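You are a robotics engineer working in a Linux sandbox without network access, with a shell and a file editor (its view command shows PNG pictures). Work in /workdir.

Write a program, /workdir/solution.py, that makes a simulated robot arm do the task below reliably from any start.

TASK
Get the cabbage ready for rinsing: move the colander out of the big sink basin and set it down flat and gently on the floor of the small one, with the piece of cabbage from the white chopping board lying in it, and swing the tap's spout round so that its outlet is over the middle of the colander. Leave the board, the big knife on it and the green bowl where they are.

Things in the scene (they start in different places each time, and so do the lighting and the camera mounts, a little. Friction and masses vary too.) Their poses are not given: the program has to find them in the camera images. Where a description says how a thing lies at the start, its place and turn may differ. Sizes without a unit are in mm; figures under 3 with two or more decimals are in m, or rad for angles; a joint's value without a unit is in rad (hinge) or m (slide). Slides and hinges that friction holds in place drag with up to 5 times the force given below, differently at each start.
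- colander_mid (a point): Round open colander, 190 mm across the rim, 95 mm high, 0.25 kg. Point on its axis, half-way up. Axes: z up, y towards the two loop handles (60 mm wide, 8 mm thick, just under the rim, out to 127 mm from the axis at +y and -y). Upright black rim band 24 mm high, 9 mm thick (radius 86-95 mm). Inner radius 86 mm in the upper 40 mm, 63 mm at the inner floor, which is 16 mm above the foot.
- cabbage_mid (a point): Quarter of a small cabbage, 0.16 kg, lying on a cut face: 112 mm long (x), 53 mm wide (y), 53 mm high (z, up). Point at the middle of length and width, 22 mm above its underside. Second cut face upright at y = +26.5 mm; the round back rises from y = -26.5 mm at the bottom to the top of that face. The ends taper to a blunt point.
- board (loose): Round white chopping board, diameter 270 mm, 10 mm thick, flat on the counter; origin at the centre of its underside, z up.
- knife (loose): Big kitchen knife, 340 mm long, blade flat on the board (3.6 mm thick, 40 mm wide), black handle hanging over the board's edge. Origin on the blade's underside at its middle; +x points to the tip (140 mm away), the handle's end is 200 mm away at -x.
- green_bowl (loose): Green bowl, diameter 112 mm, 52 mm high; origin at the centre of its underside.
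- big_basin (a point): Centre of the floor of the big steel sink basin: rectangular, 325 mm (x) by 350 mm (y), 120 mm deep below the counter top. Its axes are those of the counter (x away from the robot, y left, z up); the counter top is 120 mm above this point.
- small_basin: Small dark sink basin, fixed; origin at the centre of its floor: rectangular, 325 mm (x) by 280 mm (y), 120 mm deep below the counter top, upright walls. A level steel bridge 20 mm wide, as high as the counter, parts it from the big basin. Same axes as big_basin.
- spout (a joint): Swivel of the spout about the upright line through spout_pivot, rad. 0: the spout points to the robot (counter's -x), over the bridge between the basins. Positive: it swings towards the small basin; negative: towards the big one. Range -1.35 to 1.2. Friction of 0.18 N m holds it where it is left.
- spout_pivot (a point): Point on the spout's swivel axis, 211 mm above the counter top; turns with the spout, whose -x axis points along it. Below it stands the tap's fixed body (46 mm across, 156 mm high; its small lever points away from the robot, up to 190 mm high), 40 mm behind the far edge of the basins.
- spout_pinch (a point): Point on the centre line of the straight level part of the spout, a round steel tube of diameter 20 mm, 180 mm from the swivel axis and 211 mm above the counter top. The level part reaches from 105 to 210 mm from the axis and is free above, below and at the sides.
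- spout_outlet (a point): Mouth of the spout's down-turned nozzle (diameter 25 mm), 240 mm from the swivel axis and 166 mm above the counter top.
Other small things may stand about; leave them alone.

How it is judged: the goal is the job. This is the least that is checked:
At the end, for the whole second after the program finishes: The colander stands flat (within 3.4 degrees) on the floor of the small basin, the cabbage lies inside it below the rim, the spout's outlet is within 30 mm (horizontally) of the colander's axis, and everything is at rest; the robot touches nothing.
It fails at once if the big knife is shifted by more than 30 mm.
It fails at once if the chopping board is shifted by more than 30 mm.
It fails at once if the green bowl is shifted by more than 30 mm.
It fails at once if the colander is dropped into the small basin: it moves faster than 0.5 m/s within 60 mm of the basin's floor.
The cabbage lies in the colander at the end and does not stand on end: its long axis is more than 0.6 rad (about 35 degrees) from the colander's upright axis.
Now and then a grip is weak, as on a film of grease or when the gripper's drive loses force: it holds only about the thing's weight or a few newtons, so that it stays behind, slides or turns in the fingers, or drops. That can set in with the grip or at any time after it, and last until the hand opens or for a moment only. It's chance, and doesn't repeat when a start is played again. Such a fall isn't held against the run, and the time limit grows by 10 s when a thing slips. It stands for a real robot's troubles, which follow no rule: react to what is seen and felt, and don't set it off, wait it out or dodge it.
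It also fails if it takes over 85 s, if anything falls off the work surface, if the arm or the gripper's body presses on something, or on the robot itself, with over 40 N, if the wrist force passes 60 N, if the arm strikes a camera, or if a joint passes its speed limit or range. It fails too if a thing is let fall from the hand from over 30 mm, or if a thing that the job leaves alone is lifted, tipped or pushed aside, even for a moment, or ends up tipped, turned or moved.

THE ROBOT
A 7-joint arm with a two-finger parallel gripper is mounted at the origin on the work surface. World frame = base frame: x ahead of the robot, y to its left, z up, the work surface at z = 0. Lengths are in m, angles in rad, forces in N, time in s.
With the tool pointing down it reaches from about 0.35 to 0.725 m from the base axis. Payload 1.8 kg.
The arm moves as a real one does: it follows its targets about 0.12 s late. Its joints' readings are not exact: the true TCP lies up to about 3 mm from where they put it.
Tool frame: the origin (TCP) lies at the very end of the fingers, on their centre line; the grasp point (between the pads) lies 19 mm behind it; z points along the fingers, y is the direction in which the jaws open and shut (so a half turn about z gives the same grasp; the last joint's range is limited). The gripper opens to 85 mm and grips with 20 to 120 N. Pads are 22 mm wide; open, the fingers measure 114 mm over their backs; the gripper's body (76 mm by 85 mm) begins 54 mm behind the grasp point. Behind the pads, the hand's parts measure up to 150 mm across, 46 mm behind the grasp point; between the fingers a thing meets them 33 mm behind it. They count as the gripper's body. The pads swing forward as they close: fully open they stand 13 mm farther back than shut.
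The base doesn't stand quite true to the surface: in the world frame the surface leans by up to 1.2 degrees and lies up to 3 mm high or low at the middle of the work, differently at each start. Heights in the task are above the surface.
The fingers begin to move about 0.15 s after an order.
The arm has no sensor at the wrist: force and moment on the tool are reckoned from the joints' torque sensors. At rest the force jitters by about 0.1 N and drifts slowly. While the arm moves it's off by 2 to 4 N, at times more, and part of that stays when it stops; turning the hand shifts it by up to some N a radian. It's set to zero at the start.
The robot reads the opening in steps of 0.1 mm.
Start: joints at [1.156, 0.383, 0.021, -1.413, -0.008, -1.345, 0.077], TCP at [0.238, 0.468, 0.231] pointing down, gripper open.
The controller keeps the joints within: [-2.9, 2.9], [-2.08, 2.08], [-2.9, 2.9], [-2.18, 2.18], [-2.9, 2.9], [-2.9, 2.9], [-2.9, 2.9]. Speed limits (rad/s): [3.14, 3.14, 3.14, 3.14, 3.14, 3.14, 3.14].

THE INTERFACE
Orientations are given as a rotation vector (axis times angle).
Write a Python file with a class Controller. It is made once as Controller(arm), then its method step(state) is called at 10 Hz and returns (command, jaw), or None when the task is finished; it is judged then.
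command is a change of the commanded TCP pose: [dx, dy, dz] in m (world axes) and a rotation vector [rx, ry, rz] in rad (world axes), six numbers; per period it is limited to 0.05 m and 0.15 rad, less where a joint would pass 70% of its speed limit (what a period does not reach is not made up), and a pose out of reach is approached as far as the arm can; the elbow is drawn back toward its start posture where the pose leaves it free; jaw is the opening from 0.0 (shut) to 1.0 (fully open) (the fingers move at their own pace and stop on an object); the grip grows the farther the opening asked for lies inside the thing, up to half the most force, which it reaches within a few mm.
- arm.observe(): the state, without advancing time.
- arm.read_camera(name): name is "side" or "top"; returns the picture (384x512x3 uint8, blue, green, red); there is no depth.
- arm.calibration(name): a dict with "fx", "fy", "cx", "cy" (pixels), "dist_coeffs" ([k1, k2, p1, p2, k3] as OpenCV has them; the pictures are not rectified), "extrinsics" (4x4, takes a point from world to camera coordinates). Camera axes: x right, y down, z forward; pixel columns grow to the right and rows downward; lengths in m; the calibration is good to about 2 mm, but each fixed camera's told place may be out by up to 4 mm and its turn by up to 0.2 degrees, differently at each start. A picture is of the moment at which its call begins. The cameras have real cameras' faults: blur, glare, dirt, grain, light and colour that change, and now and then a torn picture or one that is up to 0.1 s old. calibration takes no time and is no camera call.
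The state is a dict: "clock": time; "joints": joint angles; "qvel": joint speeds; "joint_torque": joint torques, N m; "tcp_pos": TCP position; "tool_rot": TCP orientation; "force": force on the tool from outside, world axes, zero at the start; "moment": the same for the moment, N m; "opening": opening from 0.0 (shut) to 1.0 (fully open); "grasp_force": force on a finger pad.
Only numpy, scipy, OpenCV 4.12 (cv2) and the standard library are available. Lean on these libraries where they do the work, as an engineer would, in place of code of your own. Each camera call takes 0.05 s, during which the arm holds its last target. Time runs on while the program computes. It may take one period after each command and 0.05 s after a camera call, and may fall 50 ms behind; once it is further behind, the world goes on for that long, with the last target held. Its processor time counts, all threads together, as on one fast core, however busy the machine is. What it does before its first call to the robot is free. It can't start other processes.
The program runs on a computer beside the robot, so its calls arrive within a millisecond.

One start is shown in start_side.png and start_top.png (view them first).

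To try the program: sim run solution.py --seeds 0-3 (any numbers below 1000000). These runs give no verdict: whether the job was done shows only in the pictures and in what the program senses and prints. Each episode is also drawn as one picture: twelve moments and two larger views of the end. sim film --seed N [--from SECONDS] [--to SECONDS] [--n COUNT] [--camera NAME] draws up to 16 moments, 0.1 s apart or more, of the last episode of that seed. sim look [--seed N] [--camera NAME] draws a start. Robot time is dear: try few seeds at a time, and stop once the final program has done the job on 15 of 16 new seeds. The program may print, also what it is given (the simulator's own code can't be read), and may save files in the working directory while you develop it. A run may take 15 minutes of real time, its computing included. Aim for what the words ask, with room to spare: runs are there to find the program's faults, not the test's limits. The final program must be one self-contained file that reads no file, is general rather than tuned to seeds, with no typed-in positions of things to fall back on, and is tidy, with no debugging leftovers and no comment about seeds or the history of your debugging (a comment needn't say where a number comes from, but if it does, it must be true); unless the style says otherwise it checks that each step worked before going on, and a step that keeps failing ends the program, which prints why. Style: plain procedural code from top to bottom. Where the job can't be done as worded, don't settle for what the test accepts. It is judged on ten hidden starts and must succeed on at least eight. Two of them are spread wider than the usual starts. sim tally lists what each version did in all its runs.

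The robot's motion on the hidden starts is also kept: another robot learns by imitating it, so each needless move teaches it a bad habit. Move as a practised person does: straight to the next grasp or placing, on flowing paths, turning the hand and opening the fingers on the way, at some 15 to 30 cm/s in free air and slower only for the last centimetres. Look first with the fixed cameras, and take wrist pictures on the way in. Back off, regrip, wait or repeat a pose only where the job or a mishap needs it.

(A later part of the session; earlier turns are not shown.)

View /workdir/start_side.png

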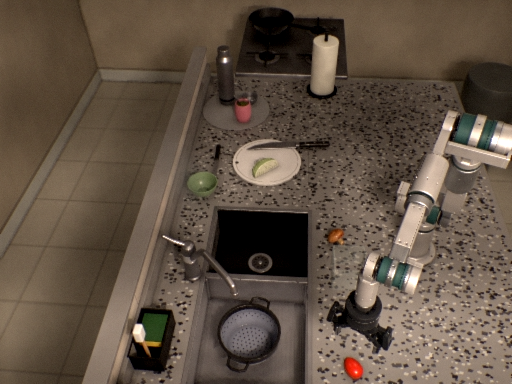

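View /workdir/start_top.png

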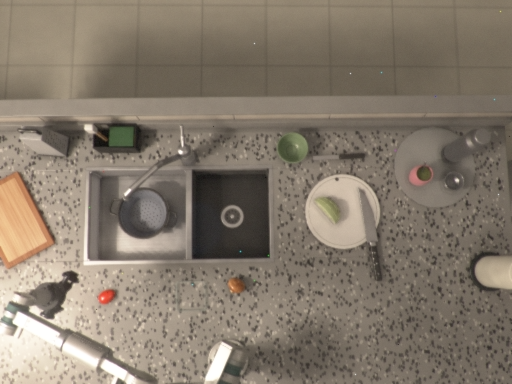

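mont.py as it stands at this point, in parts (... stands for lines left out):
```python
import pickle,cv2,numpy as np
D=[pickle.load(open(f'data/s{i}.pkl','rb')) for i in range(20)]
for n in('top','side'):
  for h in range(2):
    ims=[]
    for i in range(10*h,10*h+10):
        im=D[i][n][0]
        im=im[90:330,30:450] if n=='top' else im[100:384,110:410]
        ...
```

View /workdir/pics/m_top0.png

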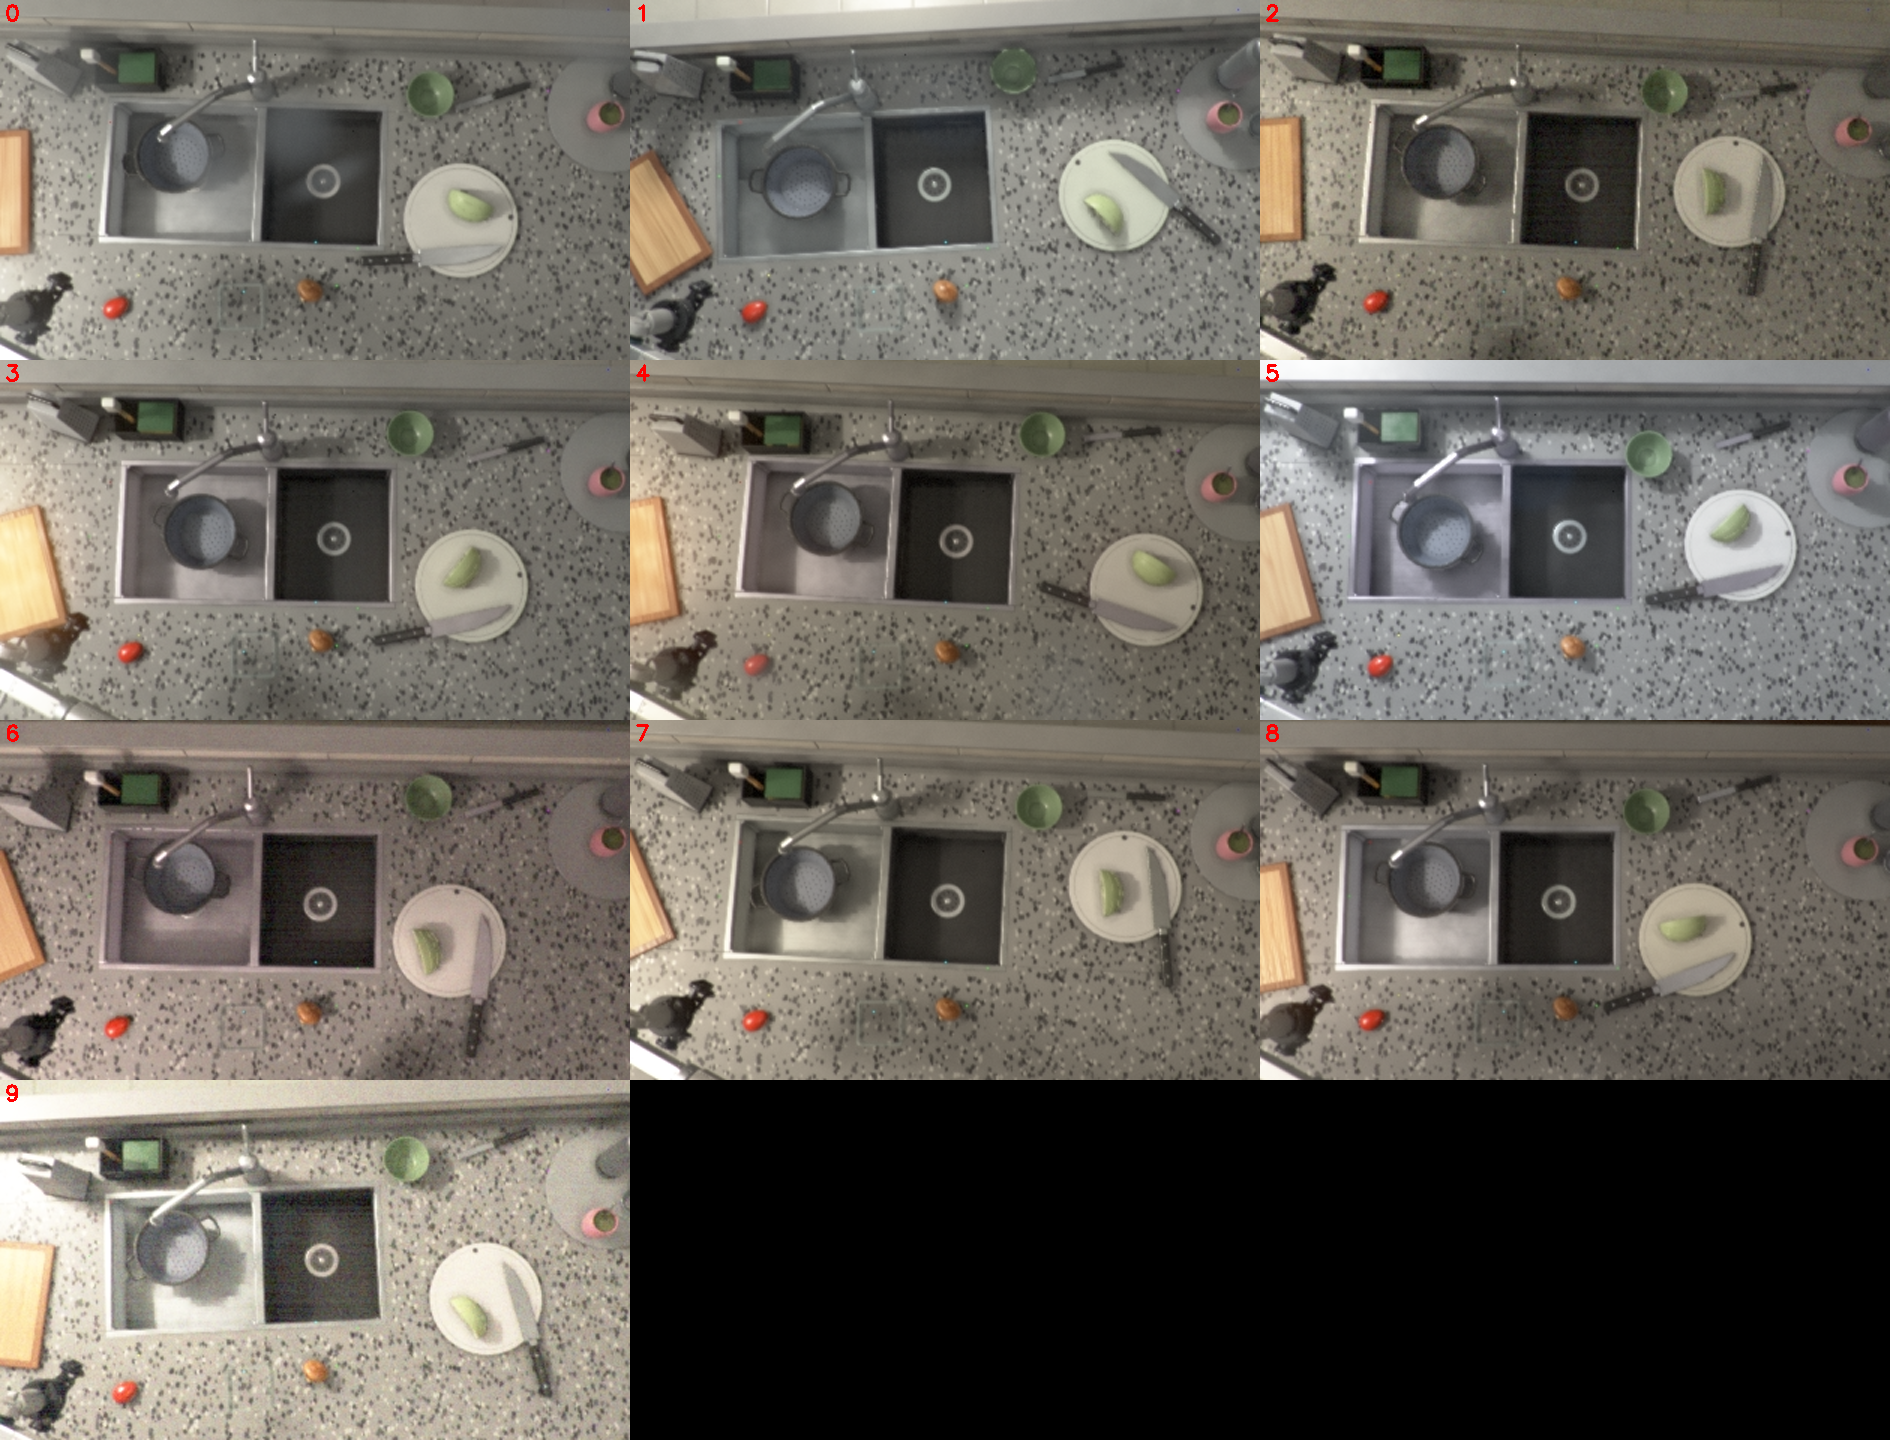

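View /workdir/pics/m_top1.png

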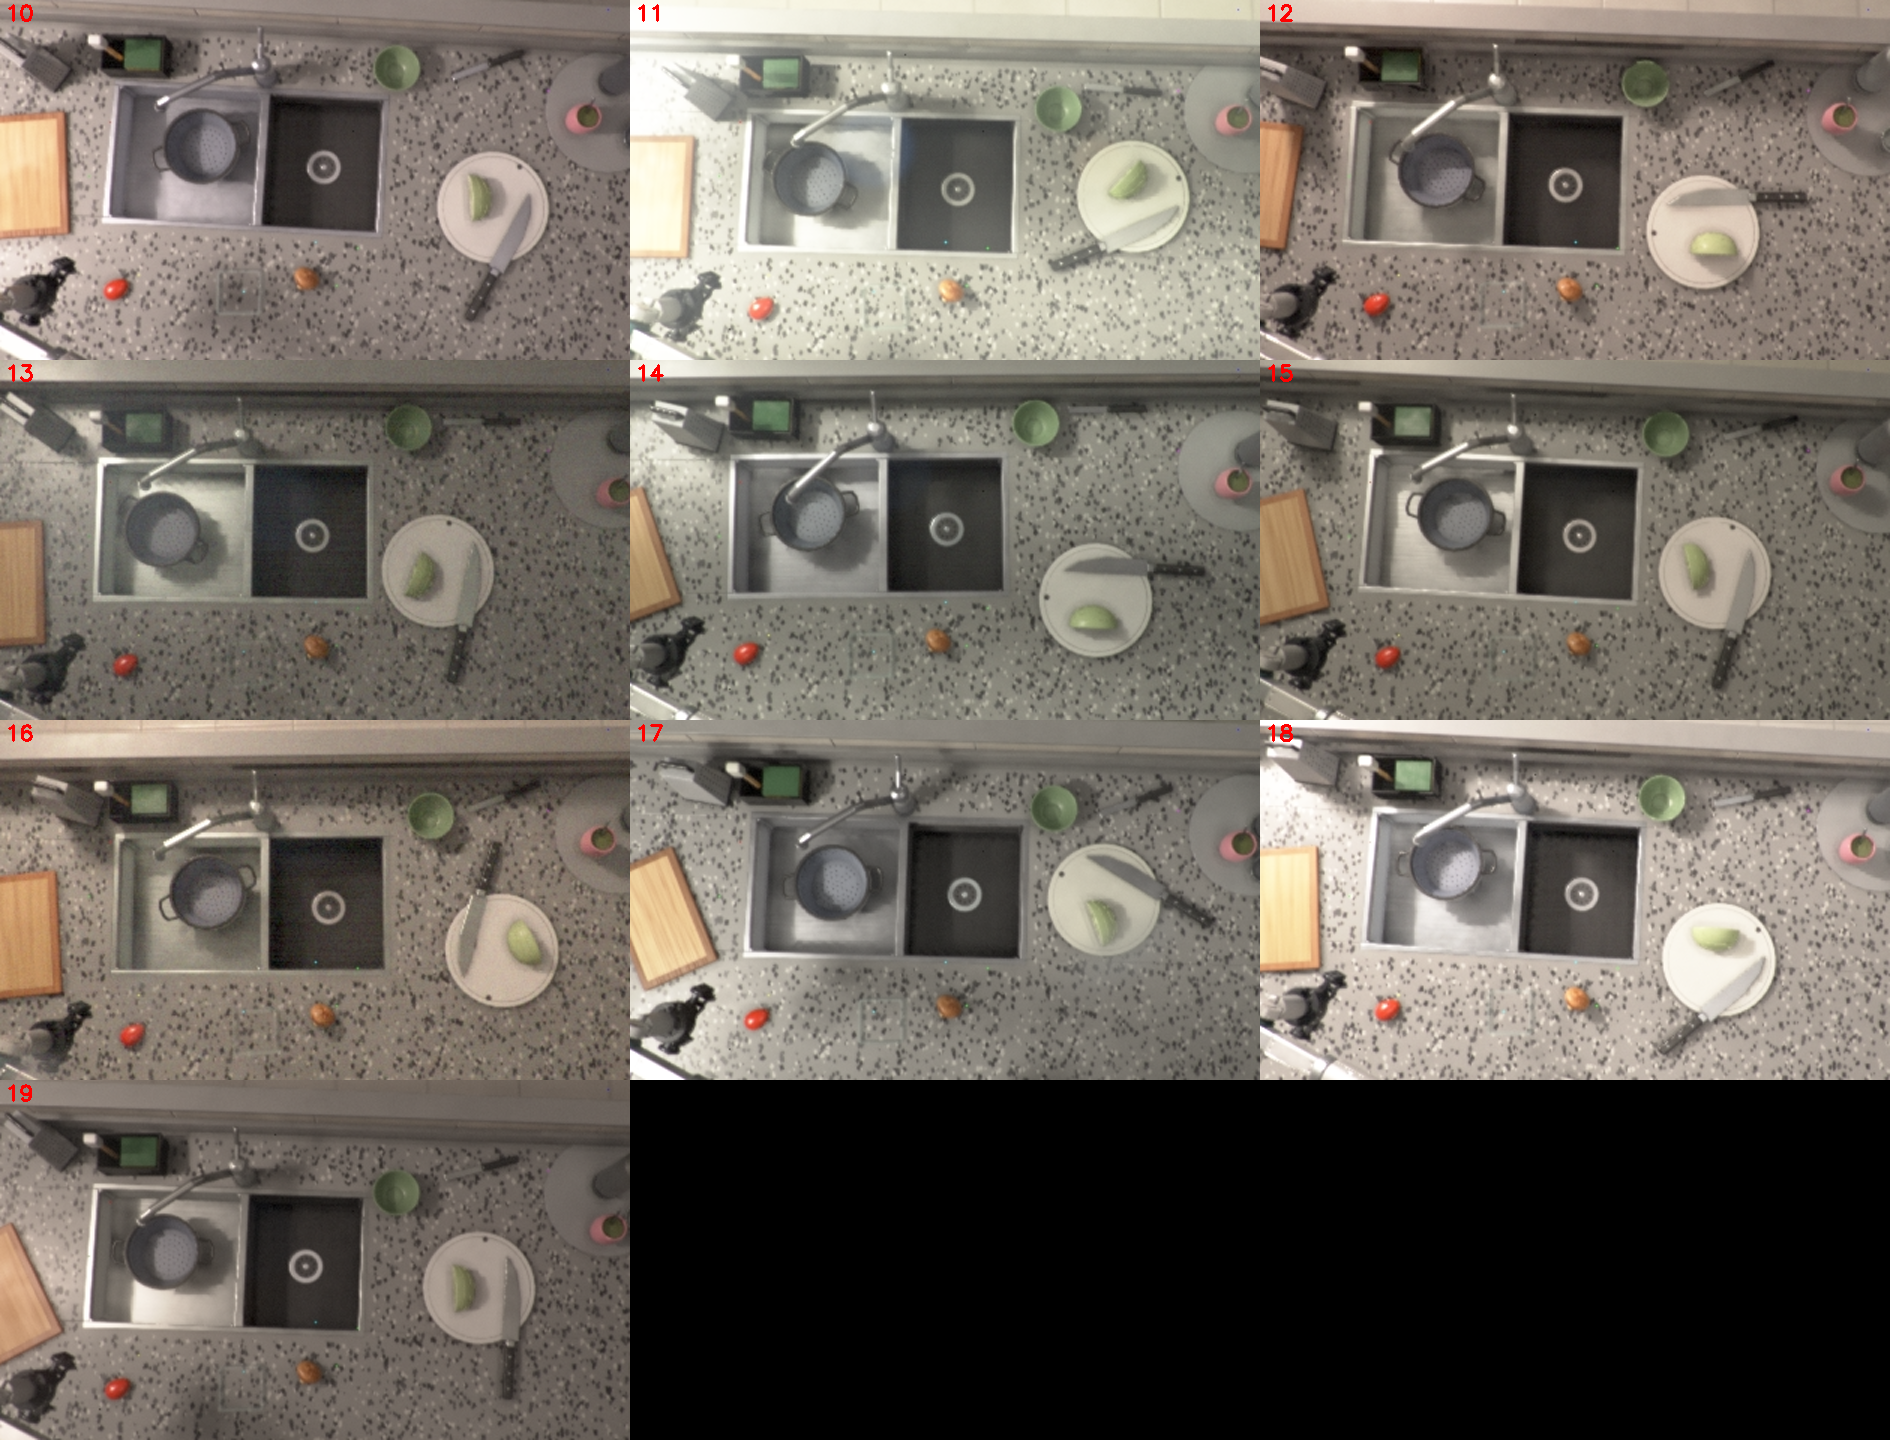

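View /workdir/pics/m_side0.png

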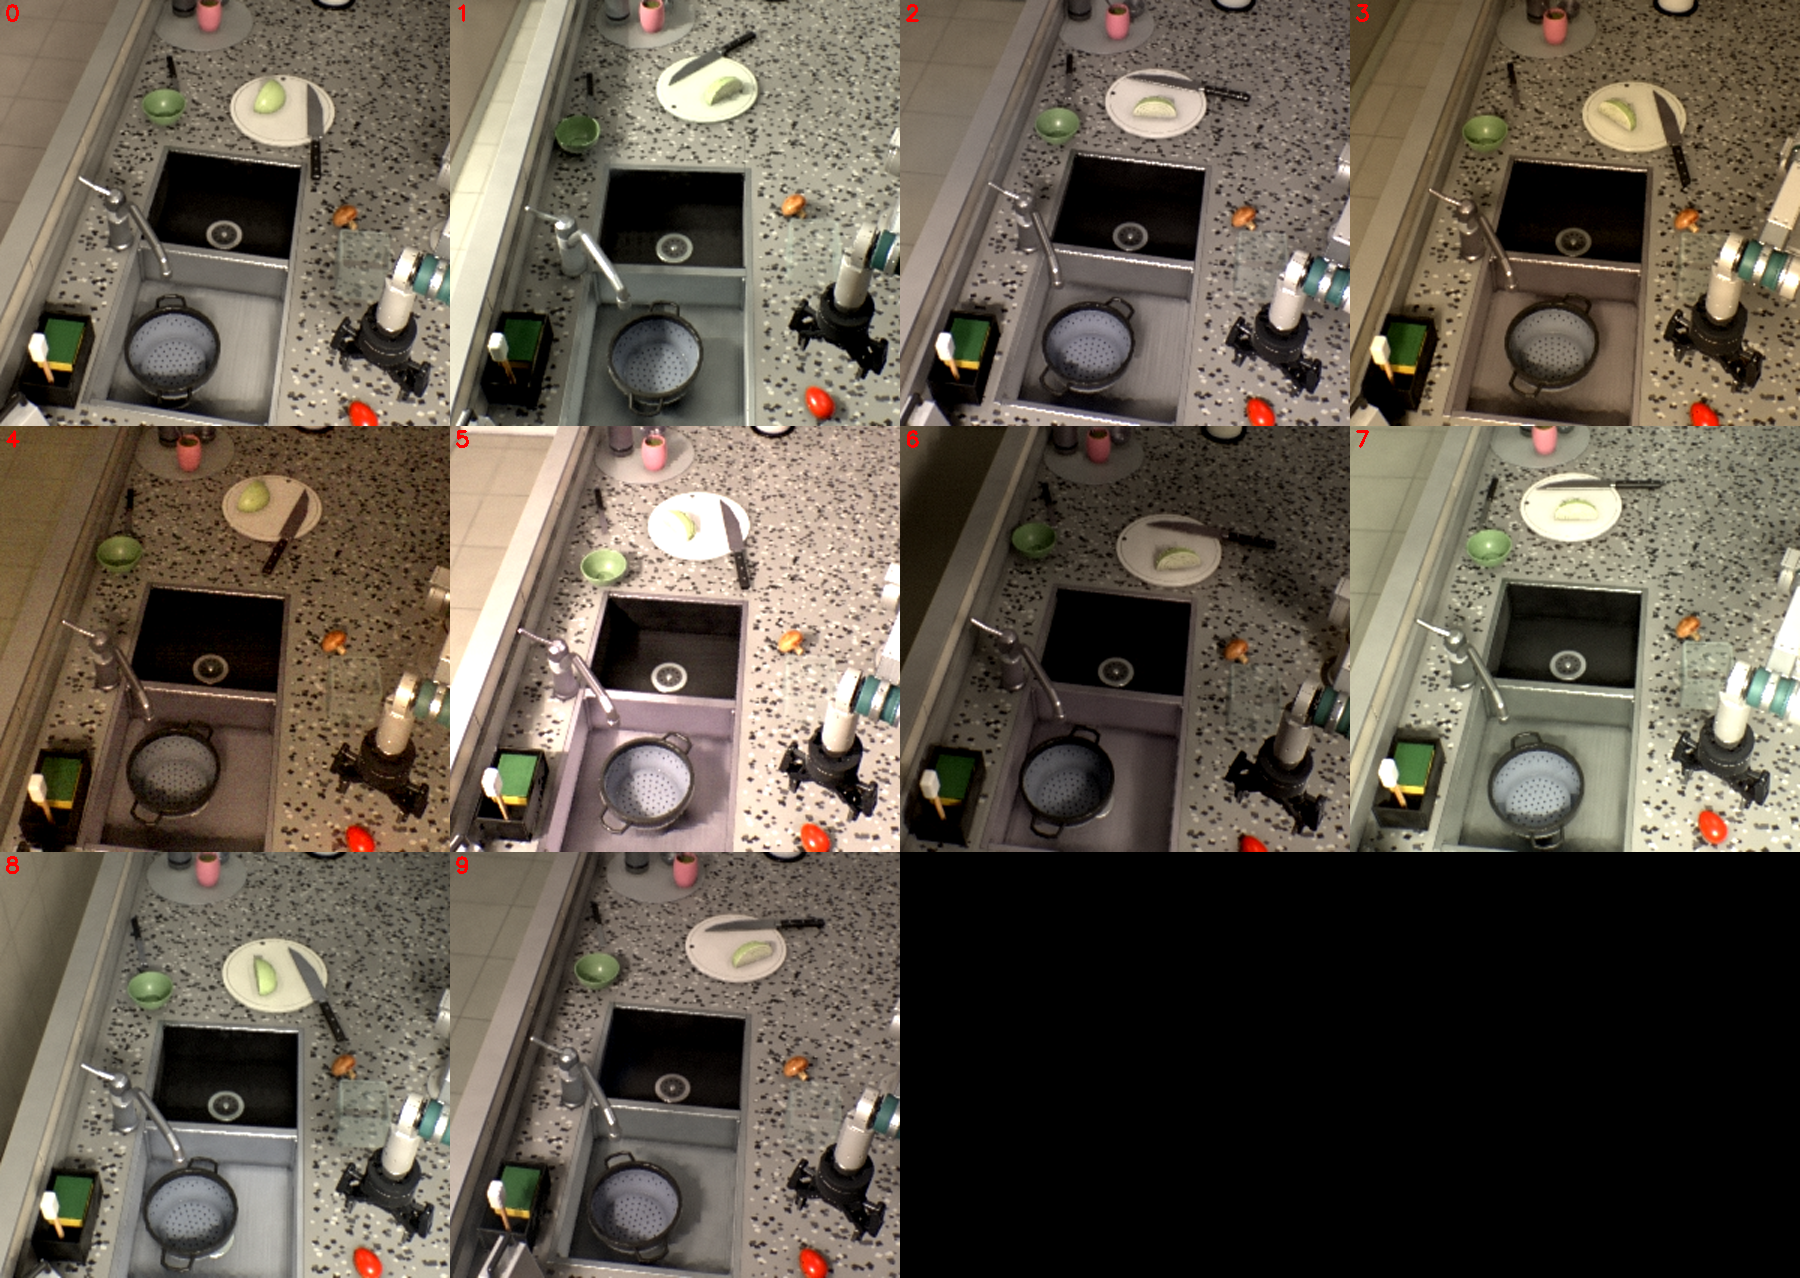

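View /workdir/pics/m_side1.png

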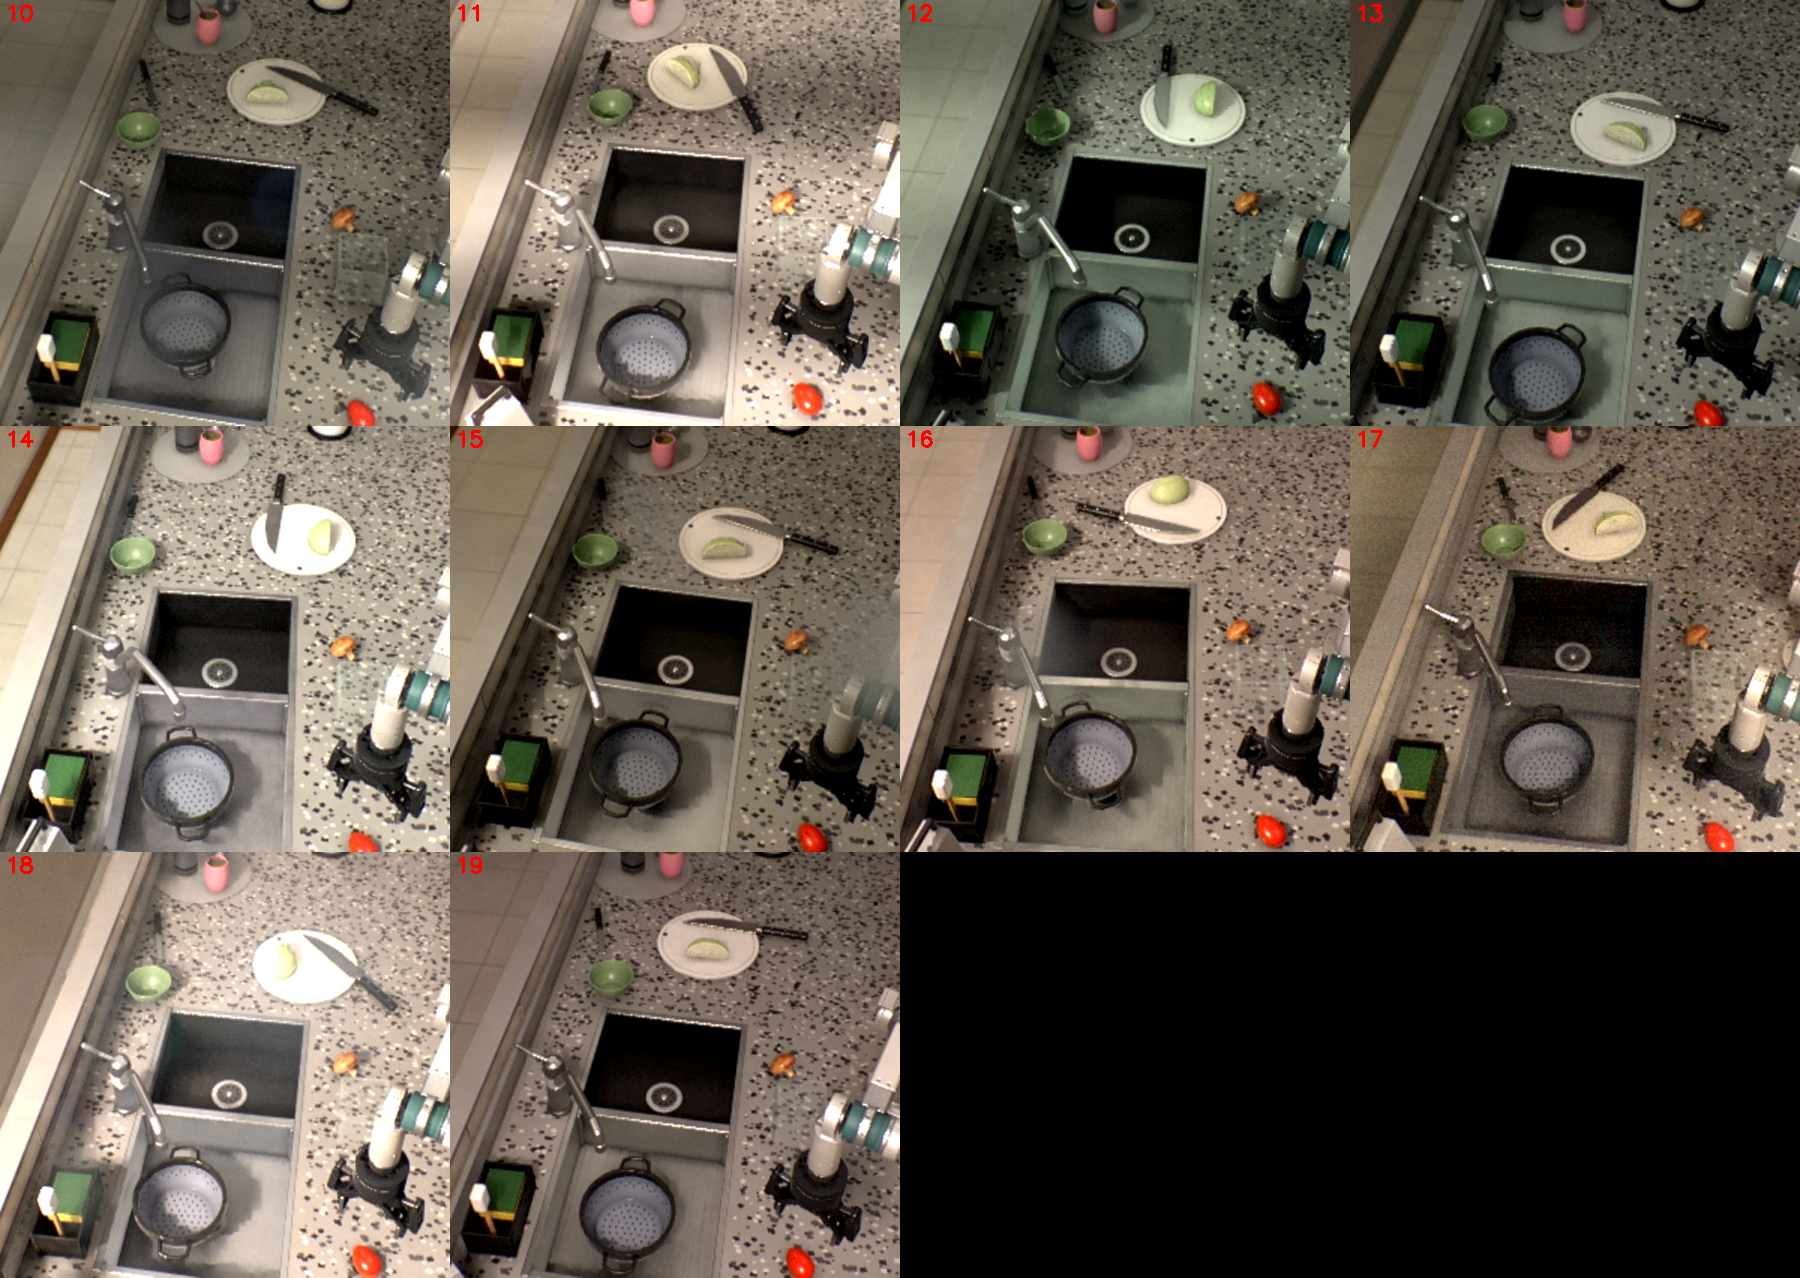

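```bash
cd /workdir; cat > util.py <<'E'
import pickle,cv2,numpy as np
def load(i): return pickle.load(open(f'data/s{i}.pkl','rb'))
def proj(c,P):
    P=np.asarray(P,float);E=c['extrinsics'];q=P@E[:3,:3].T+E[:3,3];x=q[...,:2]/q[...,2:]
    x=x*(1+c['dist_coeffs'][0]*(x**2).sum(-1,keepdims=True))
    return x*[c['fx'],c['fy']]+[c['cx'],c['cy']]
def ortho(im,c,z,x0,x1,y0,y1,r):
    X,Y=np.meshgrid(np.arange(x1,x0,-r),np.arange(y1,y0,-r),indexing='ij')
    u=proj(c,np.stack([X,Y,X*0+z],-1)).astype('f4')
    return cv2.remap(im,u[...,0],u[...,1],cv2.INTER_CUBIC)
E
cat > v.py <<'E'
from util import *
d=load(7)
o=[]
for n in('top','side'):
    im=np.mean(d[n],0).astype('u1')
    a=ortho(im,d['cal_'+n],0,0.1,0.9,-0.8,0.6,.001)
    for x in np.arange(.1,.91,.1): cv2.line(a,(0,int((0.9-x)*1000)),(15,int((0.9-x)*1000)),(0,0,255));cv2.putText(a,'%.1f'%x,(15,int((0.9-x)*1000)),0,.5,(0,0,255))
    for y in np.arange(-.8,.61,.1): cv2.line(a,(int((.6-y)*1000),0),(int((.6-y)*1000),15),(0,0,255));cv2.putText(a,'%.1f'%y,(int((.6-y)*1000),30),0,.5,(0,0,255))
    o.append(a)
    E=d['cal_'+n]['extrinsics'];print(-E[:3,:3].T@E[:3,3])
cv2.imwrite('pics/o.png',np.vstack(o))
o=[]
for i in (7,14):
  d=load(i)
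  o.append(np.hstack([cv2.resize(np.mean(d['top'],0).astype('u1')[110:280,80:280],None,fx=5,fy=5,interpolation=cv2.INTER_CUBIC),cv2.resize(np.mean(d['side'],0).astype('u1')[200:370,145:325],None,fx=5,fy=5,interpolation=cv2.INTER_CUBIC)]))
cv2.imwrite('pics/z.png',np.vstack(o))
E
python3 v.py
```

View /workdir/pics/o.png

View /workdir/pics/z.png

View /workdir/pics/look_1.png

```text
[ 0.29663241 -0.13819825  1.74259283]
[0.36869698 1.01193216 1.29196302]
```

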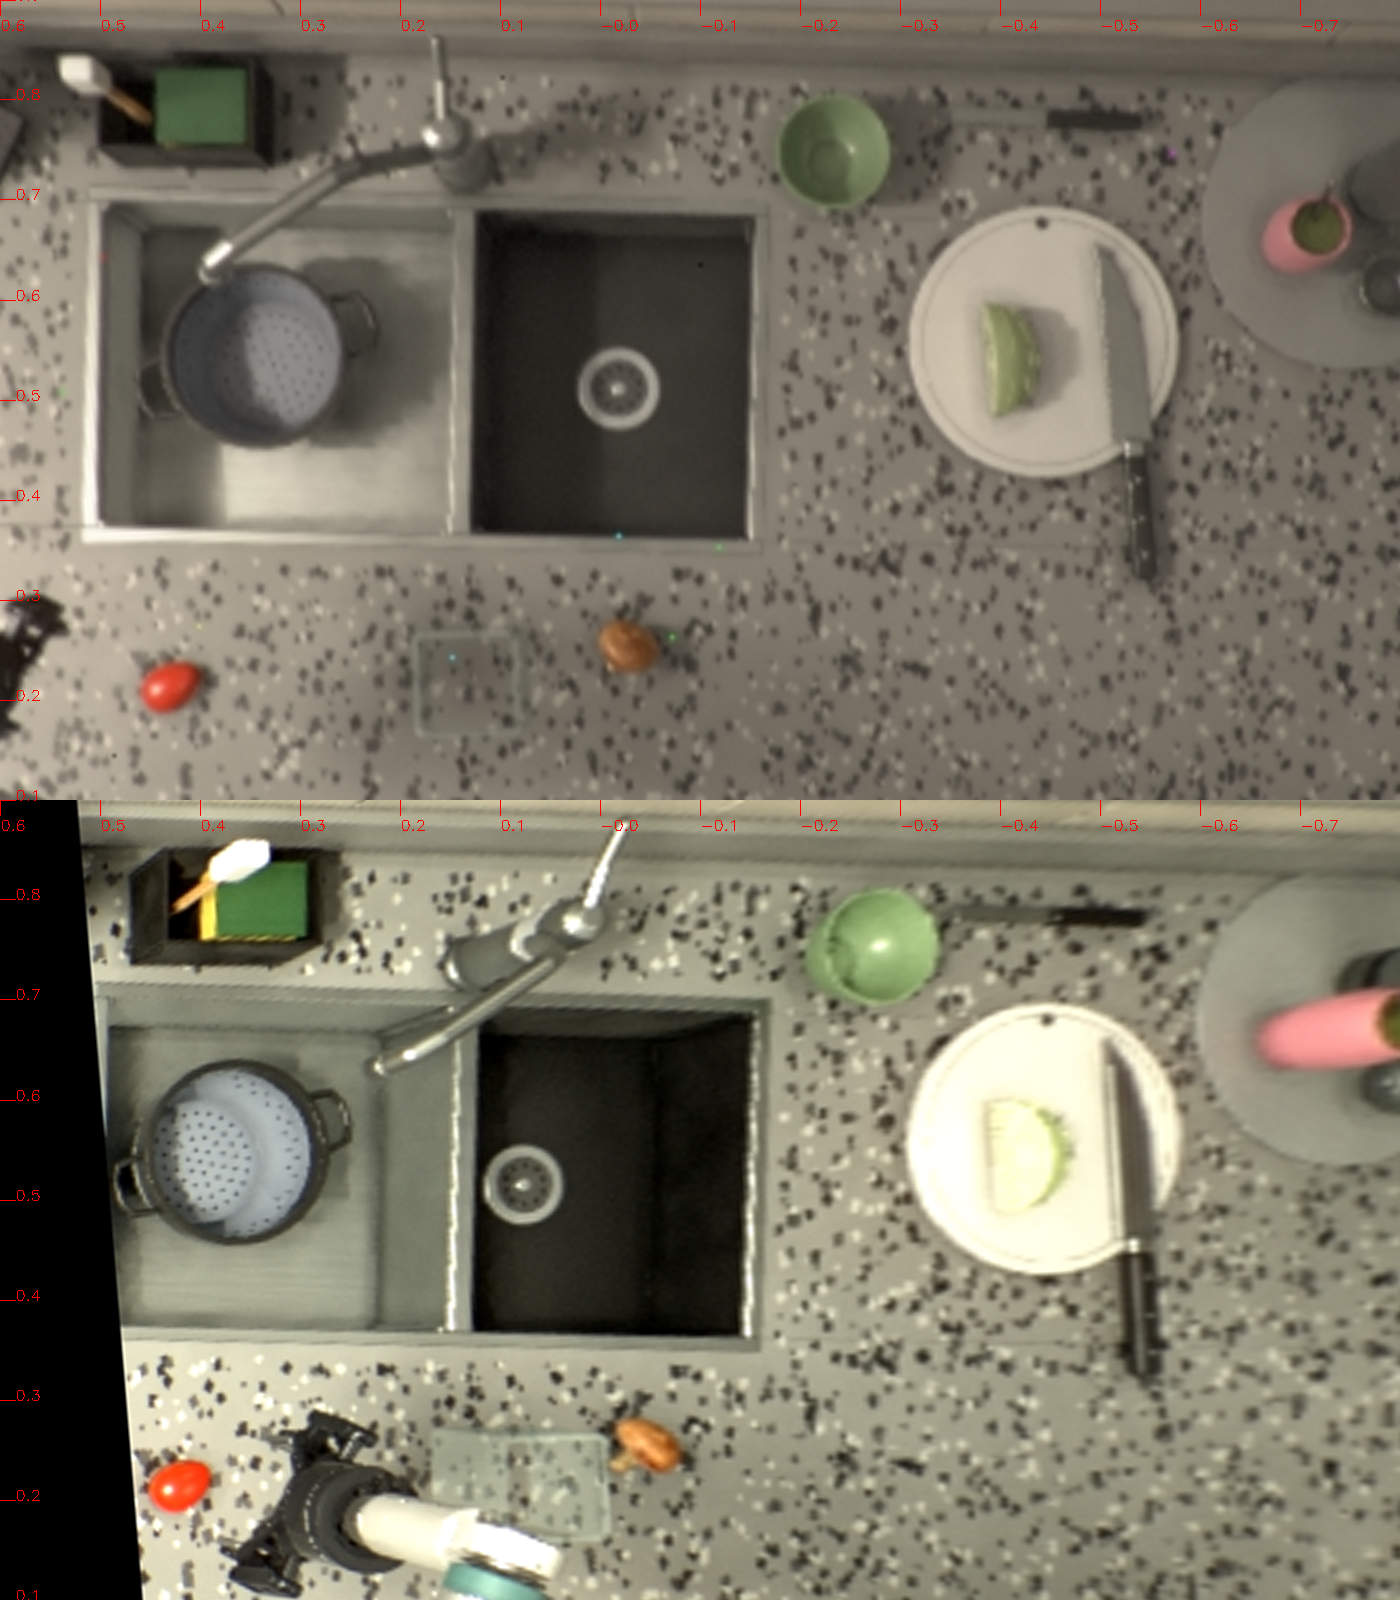

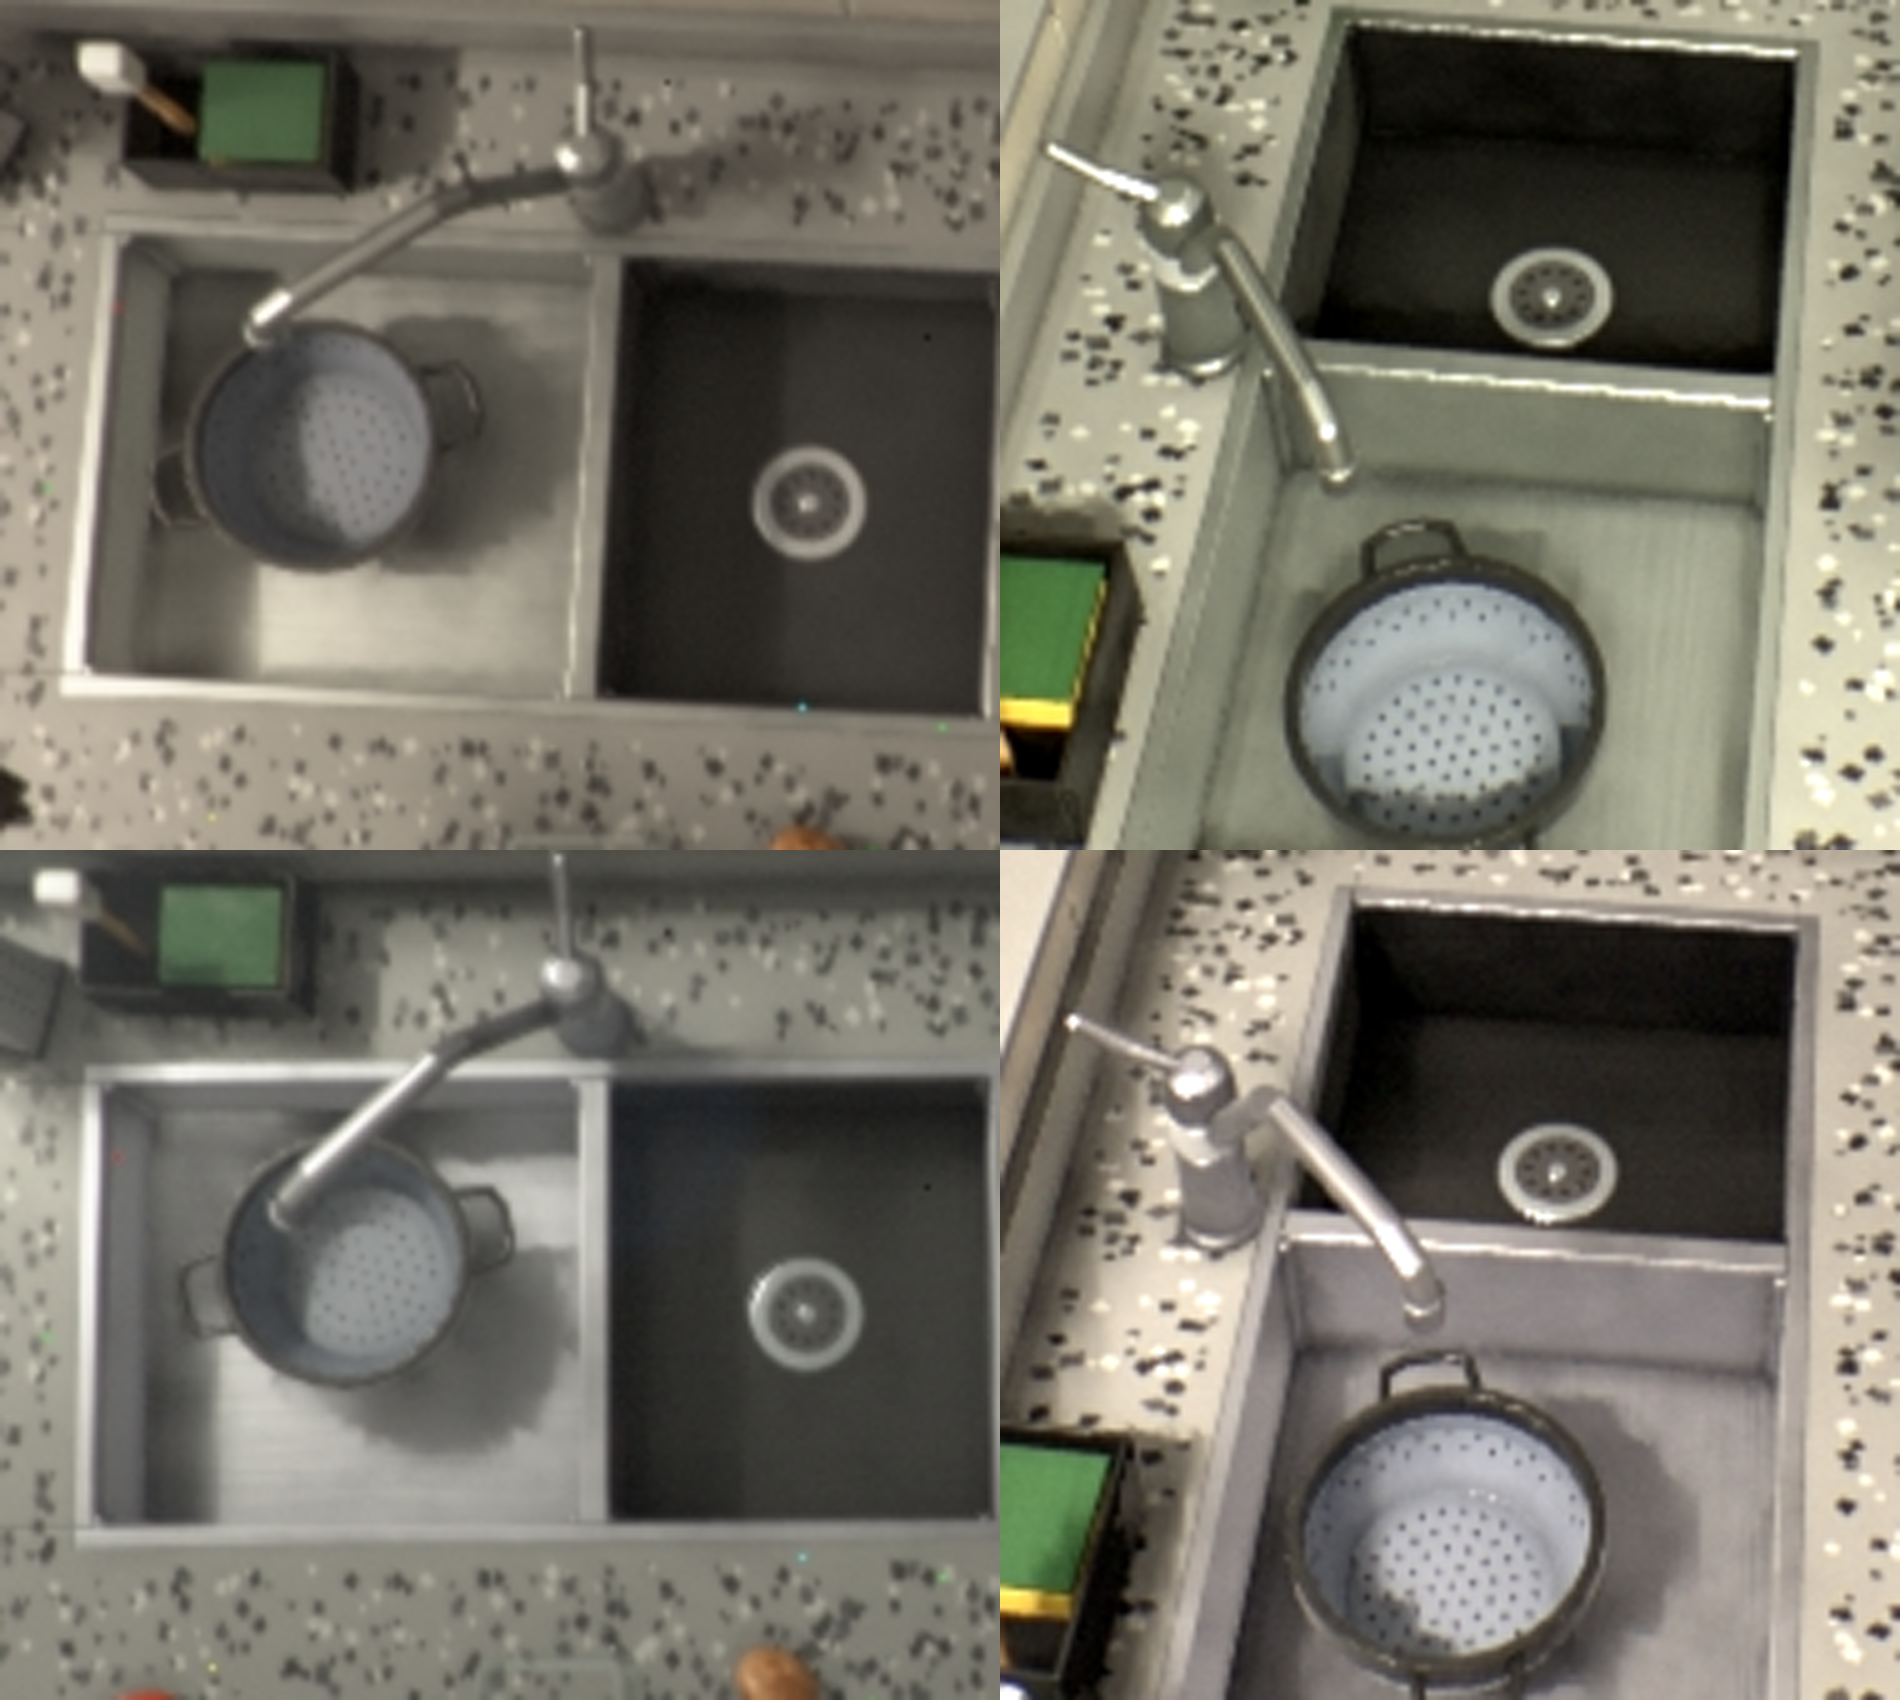

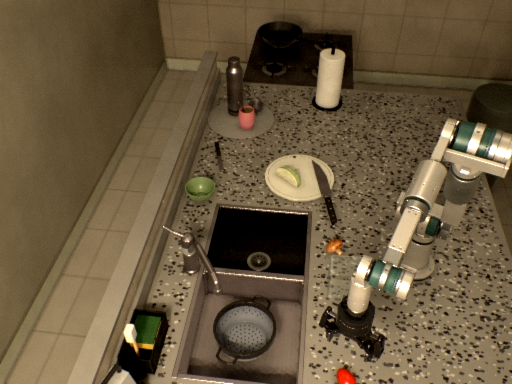

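```bash
cd /workdir; cat > v.py <<'E'
from util import *
o=[]
for i in (7,14,4,6,16):
  d=load(i); r=[]
  for n in ('top','side'):
    im=np.mean(d[n],0).astype('u1')
    r.append(ortho(im,d['cal_'+n],-.025,0.38,0.72,0.17,0.51,.001))
  for n in ('top','side'):
    im=np.mean(d[n],0).astype('u1')
    r.append(ortho(im,d['cal_'+n],0.01,0.33,0.67,-0.65,-0.28,.001))
  r=[x[:340,:370] for x in r]
  o.append(np.hstack(r))
  print([[np.abs(d[n][k].astype(int)-d[n][0]).mean().round(1) for k in (1,2)] for n in('top','side')])
cv2.imwrite('pics/z.png',cv2.resize(np.vstack(o),None,fx=1.2,fy=1.2))
E
python3 v.py
```

View /workdir/pics/z.png

```text
[[np.float64(1.5), np.float64(1.3)], [np.float64(4.4), np.float64(3.6)]]
[[np.float64(21.0), np.float64(11.2)], [np.float64(3.4), np.float64(3.0)]]
[[np.float64(6.2), np.float64(3.8)], [np.float64(5.5), np.float64(5.1)]]
[[np.float64(5.8), np.float64(4.3)], [np.float64(7.3), np.float64(5.7)]]
[[np.float64(3.1), np.float64(3.0)], [np.float64(2.4), np.float64(2.3)]]
```

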